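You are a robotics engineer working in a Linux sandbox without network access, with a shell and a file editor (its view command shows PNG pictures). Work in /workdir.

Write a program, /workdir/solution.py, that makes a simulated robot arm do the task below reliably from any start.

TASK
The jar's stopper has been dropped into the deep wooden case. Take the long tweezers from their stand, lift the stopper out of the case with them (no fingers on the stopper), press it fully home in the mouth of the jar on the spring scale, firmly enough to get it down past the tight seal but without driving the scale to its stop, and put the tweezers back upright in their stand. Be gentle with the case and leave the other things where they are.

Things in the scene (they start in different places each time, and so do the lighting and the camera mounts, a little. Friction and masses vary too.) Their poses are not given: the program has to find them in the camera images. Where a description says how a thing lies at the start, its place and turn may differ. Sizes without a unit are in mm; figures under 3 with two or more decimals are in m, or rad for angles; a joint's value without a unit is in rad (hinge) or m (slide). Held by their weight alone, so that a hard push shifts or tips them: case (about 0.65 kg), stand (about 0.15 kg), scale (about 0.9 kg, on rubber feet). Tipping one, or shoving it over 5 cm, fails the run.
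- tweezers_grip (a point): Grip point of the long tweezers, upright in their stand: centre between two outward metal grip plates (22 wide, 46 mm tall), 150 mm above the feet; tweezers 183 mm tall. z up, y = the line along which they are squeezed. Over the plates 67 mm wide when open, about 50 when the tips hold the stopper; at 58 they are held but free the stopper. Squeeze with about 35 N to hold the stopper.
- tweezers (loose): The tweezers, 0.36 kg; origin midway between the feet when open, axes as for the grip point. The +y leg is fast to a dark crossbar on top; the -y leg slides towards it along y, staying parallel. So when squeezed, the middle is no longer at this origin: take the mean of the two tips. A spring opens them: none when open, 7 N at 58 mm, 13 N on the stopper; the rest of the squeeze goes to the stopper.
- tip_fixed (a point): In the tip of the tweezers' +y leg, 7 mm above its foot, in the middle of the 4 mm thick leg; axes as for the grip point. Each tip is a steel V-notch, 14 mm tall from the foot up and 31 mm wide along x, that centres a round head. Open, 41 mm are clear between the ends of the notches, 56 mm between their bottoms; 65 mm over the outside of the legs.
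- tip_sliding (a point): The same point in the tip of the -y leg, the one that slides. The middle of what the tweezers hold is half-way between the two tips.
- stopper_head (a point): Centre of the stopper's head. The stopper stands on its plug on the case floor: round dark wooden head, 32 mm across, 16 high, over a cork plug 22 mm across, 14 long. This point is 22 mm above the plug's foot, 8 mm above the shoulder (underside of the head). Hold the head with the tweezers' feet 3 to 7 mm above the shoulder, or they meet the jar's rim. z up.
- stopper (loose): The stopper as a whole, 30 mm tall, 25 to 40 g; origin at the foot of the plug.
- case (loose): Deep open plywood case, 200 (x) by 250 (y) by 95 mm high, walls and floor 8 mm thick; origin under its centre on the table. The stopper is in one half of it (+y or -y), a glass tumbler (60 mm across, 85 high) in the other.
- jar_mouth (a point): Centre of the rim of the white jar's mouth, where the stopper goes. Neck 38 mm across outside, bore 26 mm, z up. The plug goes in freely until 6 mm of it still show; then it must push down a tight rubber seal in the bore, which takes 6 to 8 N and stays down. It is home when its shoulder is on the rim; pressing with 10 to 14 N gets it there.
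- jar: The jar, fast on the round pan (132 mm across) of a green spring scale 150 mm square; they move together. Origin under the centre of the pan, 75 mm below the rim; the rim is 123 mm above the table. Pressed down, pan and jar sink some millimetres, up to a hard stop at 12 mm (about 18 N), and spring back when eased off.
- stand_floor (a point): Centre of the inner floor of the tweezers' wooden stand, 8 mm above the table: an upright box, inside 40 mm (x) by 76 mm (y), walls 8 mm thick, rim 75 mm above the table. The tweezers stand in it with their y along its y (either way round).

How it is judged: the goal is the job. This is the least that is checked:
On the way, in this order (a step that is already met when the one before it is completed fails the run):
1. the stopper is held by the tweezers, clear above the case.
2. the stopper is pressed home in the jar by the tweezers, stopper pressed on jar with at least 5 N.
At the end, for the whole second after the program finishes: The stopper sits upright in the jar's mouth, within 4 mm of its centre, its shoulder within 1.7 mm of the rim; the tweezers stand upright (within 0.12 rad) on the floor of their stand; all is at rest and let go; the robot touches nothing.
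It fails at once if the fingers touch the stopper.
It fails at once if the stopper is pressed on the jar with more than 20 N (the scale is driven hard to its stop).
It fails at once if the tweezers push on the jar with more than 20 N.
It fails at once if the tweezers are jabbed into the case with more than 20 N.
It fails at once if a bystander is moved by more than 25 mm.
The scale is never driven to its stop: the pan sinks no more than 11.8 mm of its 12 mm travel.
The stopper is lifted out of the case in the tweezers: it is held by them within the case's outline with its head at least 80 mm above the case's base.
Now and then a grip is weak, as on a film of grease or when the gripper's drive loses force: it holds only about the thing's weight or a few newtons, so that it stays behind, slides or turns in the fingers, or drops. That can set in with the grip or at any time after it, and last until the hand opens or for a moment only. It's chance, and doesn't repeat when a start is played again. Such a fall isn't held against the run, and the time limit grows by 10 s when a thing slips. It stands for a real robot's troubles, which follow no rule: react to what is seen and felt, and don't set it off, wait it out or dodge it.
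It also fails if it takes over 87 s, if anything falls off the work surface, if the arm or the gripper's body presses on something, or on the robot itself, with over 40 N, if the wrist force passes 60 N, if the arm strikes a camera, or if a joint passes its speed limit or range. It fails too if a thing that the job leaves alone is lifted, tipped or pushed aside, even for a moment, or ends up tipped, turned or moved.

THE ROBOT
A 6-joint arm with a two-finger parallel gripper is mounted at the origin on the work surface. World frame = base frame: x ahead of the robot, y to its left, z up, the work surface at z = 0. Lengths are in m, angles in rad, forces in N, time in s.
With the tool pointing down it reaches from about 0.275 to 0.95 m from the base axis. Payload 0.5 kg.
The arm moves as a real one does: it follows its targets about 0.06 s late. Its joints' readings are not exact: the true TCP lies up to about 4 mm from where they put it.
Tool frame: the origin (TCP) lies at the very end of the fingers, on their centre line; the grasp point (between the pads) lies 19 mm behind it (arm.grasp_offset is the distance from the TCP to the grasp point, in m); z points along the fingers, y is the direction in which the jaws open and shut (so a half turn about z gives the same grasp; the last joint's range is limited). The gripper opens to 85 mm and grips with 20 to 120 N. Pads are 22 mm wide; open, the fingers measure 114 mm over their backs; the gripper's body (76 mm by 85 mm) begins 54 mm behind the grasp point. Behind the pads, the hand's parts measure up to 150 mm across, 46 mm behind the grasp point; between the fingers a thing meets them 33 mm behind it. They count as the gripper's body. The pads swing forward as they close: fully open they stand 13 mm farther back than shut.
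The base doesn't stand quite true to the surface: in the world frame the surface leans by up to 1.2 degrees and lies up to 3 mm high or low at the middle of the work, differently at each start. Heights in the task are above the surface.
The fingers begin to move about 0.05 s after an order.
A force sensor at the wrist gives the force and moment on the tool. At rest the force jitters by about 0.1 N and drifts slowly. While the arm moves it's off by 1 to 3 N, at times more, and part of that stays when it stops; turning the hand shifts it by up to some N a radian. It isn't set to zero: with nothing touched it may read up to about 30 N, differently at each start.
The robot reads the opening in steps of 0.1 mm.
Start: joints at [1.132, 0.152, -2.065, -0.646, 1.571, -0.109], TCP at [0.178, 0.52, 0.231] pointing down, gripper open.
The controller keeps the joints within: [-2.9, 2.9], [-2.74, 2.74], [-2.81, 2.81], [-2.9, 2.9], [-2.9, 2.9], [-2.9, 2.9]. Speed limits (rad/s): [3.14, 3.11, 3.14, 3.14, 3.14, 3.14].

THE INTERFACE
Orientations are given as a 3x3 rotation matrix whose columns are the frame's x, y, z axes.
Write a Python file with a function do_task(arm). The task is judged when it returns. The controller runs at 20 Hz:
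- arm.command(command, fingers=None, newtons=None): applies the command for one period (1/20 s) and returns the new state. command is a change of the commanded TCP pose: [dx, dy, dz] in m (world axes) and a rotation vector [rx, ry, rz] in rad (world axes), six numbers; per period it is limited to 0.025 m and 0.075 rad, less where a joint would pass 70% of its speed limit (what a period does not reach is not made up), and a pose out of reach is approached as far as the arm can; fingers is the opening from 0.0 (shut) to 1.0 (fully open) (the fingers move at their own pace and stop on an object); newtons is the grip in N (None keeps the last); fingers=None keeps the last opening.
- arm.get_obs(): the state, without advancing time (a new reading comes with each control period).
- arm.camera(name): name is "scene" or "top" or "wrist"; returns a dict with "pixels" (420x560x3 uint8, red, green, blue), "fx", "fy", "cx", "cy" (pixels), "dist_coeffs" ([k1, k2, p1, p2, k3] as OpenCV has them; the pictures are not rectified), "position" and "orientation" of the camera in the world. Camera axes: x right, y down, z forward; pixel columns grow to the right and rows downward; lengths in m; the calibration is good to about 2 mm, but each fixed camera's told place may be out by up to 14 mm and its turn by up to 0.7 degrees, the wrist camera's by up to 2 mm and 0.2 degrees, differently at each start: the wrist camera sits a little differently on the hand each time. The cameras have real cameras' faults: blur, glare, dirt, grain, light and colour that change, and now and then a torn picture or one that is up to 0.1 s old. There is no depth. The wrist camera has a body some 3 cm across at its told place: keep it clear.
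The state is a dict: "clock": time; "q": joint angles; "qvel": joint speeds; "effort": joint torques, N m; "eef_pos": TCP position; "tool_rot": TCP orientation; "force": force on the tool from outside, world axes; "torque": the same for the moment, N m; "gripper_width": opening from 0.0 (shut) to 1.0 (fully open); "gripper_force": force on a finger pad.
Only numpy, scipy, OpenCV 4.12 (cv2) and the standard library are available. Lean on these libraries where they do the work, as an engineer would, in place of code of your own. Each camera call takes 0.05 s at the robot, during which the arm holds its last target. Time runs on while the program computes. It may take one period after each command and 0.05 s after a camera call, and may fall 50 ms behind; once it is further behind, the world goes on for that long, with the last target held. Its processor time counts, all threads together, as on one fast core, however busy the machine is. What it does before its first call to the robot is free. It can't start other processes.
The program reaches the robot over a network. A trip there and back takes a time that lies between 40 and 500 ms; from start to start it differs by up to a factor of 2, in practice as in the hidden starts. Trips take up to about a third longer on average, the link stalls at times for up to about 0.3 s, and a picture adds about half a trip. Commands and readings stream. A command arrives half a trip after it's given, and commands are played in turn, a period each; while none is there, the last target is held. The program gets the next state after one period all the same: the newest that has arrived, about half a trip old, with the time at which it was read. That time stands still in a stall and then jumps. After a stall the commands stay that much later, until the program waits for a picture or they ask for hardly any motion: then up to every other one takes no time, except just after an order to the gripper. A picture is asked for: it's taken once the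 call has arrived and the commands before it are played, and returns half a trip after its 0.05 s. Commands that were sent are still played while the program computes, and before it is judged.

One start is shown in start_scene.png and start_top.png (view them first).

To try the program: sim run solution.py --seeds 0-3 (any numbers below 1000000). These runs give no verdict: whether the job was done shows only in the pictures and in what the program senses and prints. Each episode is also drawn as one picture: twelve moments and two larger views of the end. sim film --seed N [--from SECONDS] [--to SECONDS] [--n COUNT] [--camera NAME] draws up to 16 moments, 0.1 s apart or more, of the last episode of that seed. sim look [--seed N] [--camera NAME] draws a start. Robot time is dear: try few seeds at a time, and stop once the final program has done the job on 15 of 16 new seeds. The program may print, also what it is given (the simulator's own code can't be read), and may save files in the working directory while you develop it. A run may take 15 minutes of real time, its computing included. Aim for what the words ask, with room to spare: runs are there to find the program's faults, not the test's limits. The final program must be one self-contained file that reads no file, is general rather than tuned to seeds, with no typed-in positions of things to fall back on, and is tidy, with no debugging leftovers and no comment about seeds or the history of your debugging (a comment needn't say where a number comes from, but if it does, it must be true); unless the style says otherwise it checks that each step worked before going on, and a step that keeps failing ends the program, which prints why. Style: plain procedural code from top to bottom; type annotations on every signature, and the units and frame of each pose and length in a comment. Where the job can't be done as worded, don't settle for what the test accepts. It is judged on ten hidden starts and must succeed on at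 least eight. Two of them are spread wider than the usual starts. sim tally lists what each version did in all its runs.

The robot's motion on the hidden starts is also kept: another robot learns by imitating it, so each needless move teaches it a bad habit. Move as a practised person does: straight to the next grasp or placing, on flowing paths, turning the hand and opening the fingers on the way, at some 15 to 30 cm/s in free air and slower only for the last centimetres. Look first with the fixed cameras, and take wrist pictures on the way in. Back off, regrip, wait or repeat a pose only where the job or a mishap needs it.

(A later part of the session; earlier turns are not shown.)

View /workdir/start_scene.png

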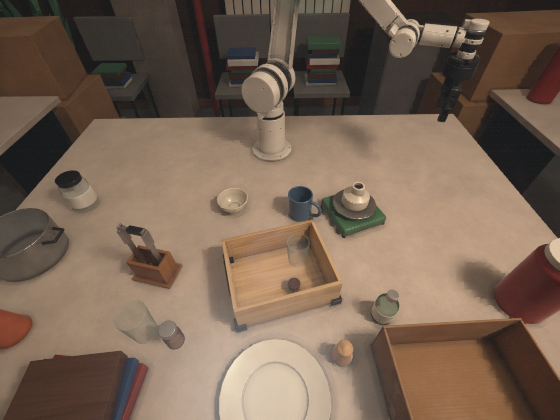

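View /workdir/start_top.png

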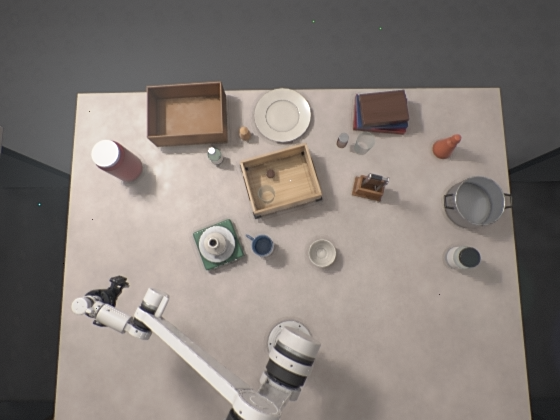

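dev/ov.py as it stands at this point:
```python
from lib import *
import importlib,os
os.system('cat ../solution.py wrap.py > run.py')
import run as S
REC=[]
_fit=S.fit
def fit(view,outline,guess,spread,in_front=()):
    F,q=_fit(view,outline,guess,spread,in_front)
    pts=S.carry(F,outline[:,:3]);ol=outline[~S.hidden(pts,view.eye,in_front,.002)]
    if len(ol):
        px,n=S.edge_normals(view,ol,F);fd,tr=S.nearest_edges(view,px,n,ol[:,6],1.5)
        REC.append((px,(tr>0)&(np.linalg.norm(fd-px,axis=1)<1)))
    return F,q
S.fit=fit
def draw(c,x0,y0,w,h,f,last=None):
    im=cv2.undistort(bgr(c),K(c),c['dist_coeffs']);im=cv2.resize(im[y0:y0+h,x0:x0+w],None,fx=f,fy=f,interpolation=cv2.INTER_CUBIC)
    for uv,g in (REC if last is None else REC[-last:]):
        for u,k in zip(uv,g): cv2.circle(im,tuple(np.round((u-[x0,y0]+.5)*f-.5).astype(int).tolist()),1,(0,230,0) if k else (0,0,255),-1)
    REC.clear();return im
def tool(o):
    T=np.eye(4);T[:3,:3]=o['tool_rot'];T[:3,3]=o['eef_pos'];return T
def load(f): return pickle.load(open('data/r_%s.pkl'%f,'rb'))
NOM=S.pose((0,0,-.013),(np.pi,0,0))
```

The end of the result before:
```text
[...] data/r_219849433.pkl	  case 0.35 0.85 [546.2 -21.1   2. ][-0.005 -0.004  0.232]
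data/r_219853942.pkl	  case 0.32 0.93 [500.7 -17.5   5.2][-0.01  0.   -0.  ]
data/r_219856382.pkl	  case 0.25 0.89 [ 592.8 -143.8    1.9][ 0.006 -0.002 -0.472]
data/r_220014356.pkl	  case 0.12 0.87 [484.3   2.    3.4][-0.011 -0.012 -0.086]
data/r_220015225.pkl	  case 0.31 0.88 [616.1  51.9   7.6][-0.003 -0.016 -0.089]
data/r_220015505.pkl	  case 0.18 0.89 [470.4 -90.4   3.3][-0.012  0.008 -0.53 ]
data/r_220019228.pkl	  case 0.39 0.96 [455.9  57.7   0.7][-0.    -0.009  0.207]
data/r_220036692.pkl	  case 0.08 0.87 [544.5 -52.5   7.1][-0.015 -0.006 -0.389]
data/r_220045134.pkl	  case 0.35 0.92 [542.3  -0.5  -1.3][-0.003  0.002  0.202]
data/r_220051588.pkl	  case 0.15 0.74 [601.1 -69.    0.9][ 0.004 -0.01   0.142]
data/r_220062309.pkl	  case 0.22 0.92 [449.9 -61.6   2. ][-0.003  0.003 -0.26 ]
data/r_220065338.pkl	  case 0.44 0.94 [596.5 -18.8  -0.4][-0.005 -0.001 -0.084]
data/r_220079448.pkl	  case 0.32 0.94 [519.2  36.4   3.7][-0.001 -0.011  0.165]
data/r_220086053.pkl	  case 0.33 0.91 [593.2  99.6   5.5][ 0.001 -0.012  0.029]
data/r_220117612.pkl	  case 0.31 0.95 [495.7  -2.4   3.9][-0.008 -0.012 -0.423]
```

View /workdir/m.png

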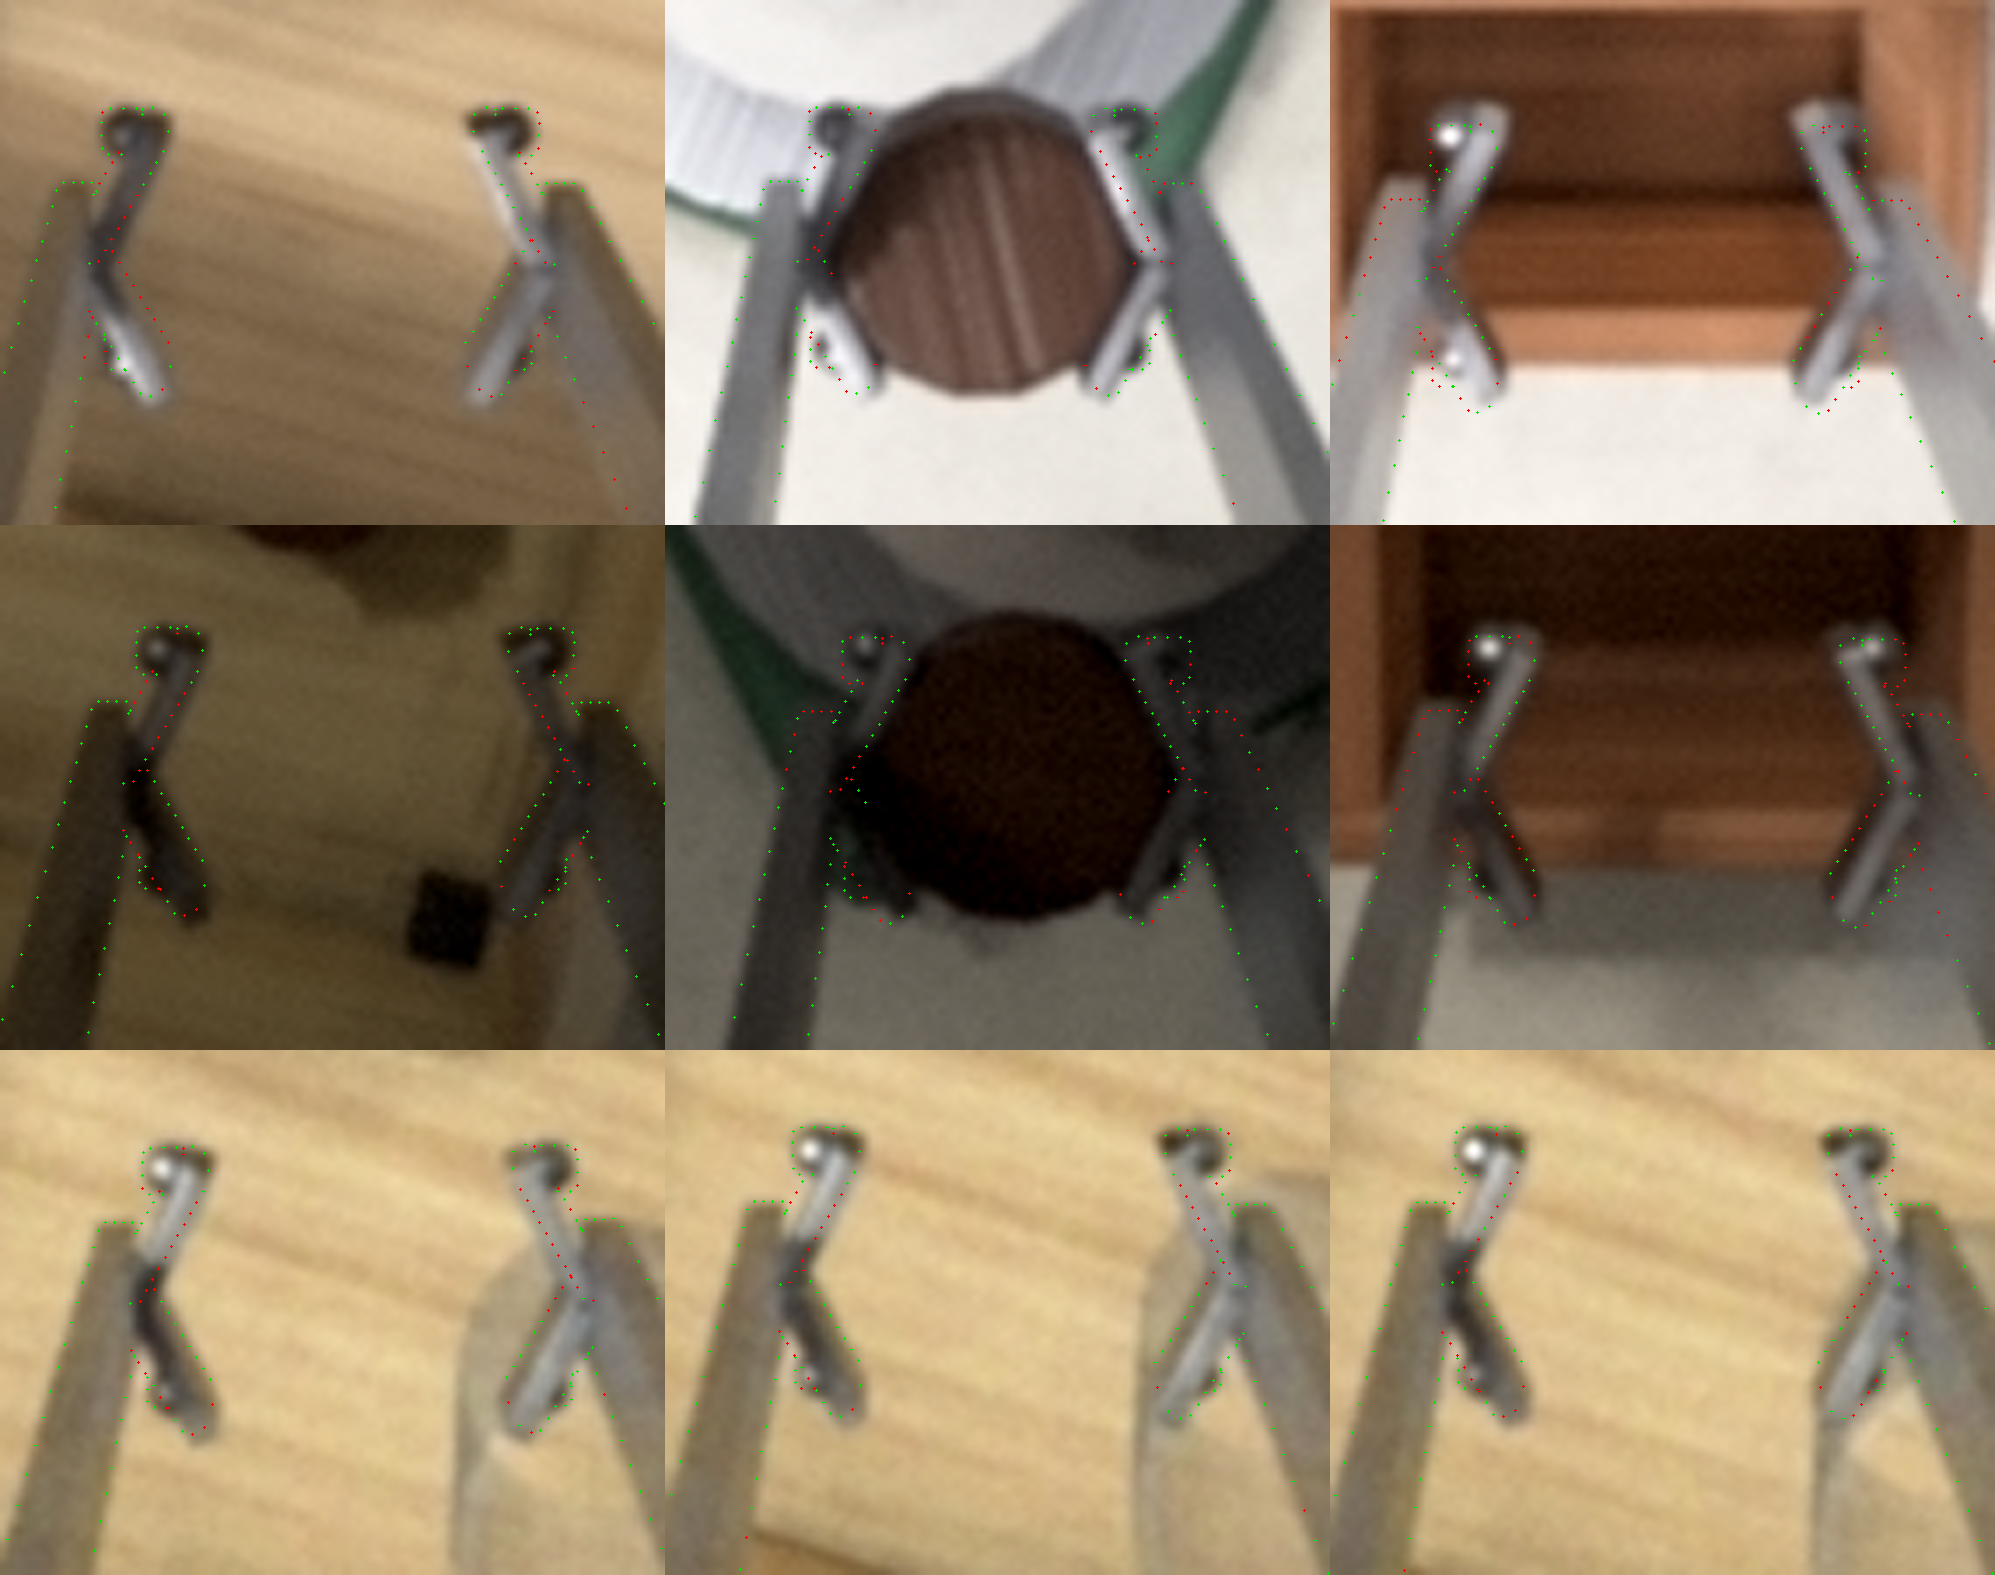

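```bash
cd /workdir/dev; cat > t17.py <<'E'
from ov import *
import io,contextlib
from scipy.optimize import minimize
D=[]
for f in sorted(glob.glob('data/r_*'))[2:]:
    P,L=pickle.load(open(f,'rb'))
    W=[p for p in P if p[0]=='wrist' and .66<p[2]['gripper_width']<.7]
    if '616946' in f: continue
    for n,c,o in W[:2]:
        v=S.make_view(c);w=o['gripper_width']*.085+.0002
        with contextlib.redirect_stdout(io.StringIO()): tw,q=S.find_held_tweezers(v,tool(o)@NOM@S.pose(turn=(0,.01,0)),w,None)
        D.append((v,cv2.merge(S.edge_field(v.image)),tw,w))
def blocks(w,p):
    cx,cy,hl,ht,an,zt,bx,by,bz,br,lb=p*1e-3;h=w/2;B=[]
    for s in(-1,1):
        B.append(S.block((-.006,.006),(s*(h-.005),s*(h-.001)),(-.15+lb,-.1)))
        for e in(-1,1):
            B.append((S.pose((e*cx,s*(h-cy),-.15+zt/2),-e*s*an*100*S.UP),np.array([hl,ht,zt/2])));B.append((S.pose((e*bx,s*(h-by),-.15+bz)),np.full(3,br)))
    return B
sh=np.mgrid[-6:7,-2:3,0:1].reshape(3,-1).T*.0004
def ev(p):
    v,F,tw,w=D[0];ol=S.silhouettes(blocks(w,p),np.array([.077,.0095,.129]));ol=ol[ol[:,2]<-.125]
    return np.mean([S.best_match(v,F,ol,tw,sh)[1] for v,F,tw,w in D])
p=np.array([7.25,8.5,8.2,1.5,5.236,14,12,8,2.5,2.1,1.]);b=ev(p);print(len(D),b)
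for st in(.6,.4,.25):
    for i in (0,1,2,3,4,6,7,9,10):
        for d in(st,-st):
            for _ in range(3):
                q=p.copy();q[i]+=d*(.5 if i in(3,4,9) else 1);s=ev(q)
                if s>b+.001:p,b=q,s
                else:break
    print(p,b)
E
python3 t17.py
```

```text
56 0.34491064591143733
[ 7.25   7.9    8.2    2.1    5.236 14.    12.6    8.6    2.5    2.1   -0.2  ] 0.37656705820531305
[ 7.25   7.9    8.2    2.1    5.236 14.    12.6    8.6    2.5    2.1   -0.2  ] 0.37656705820531305
[ 7.25   8.15   8.45   1.975  5.236 14.    12.6    8.6    2.5    2.1   -0.2  ] 0.3917958960146129
```

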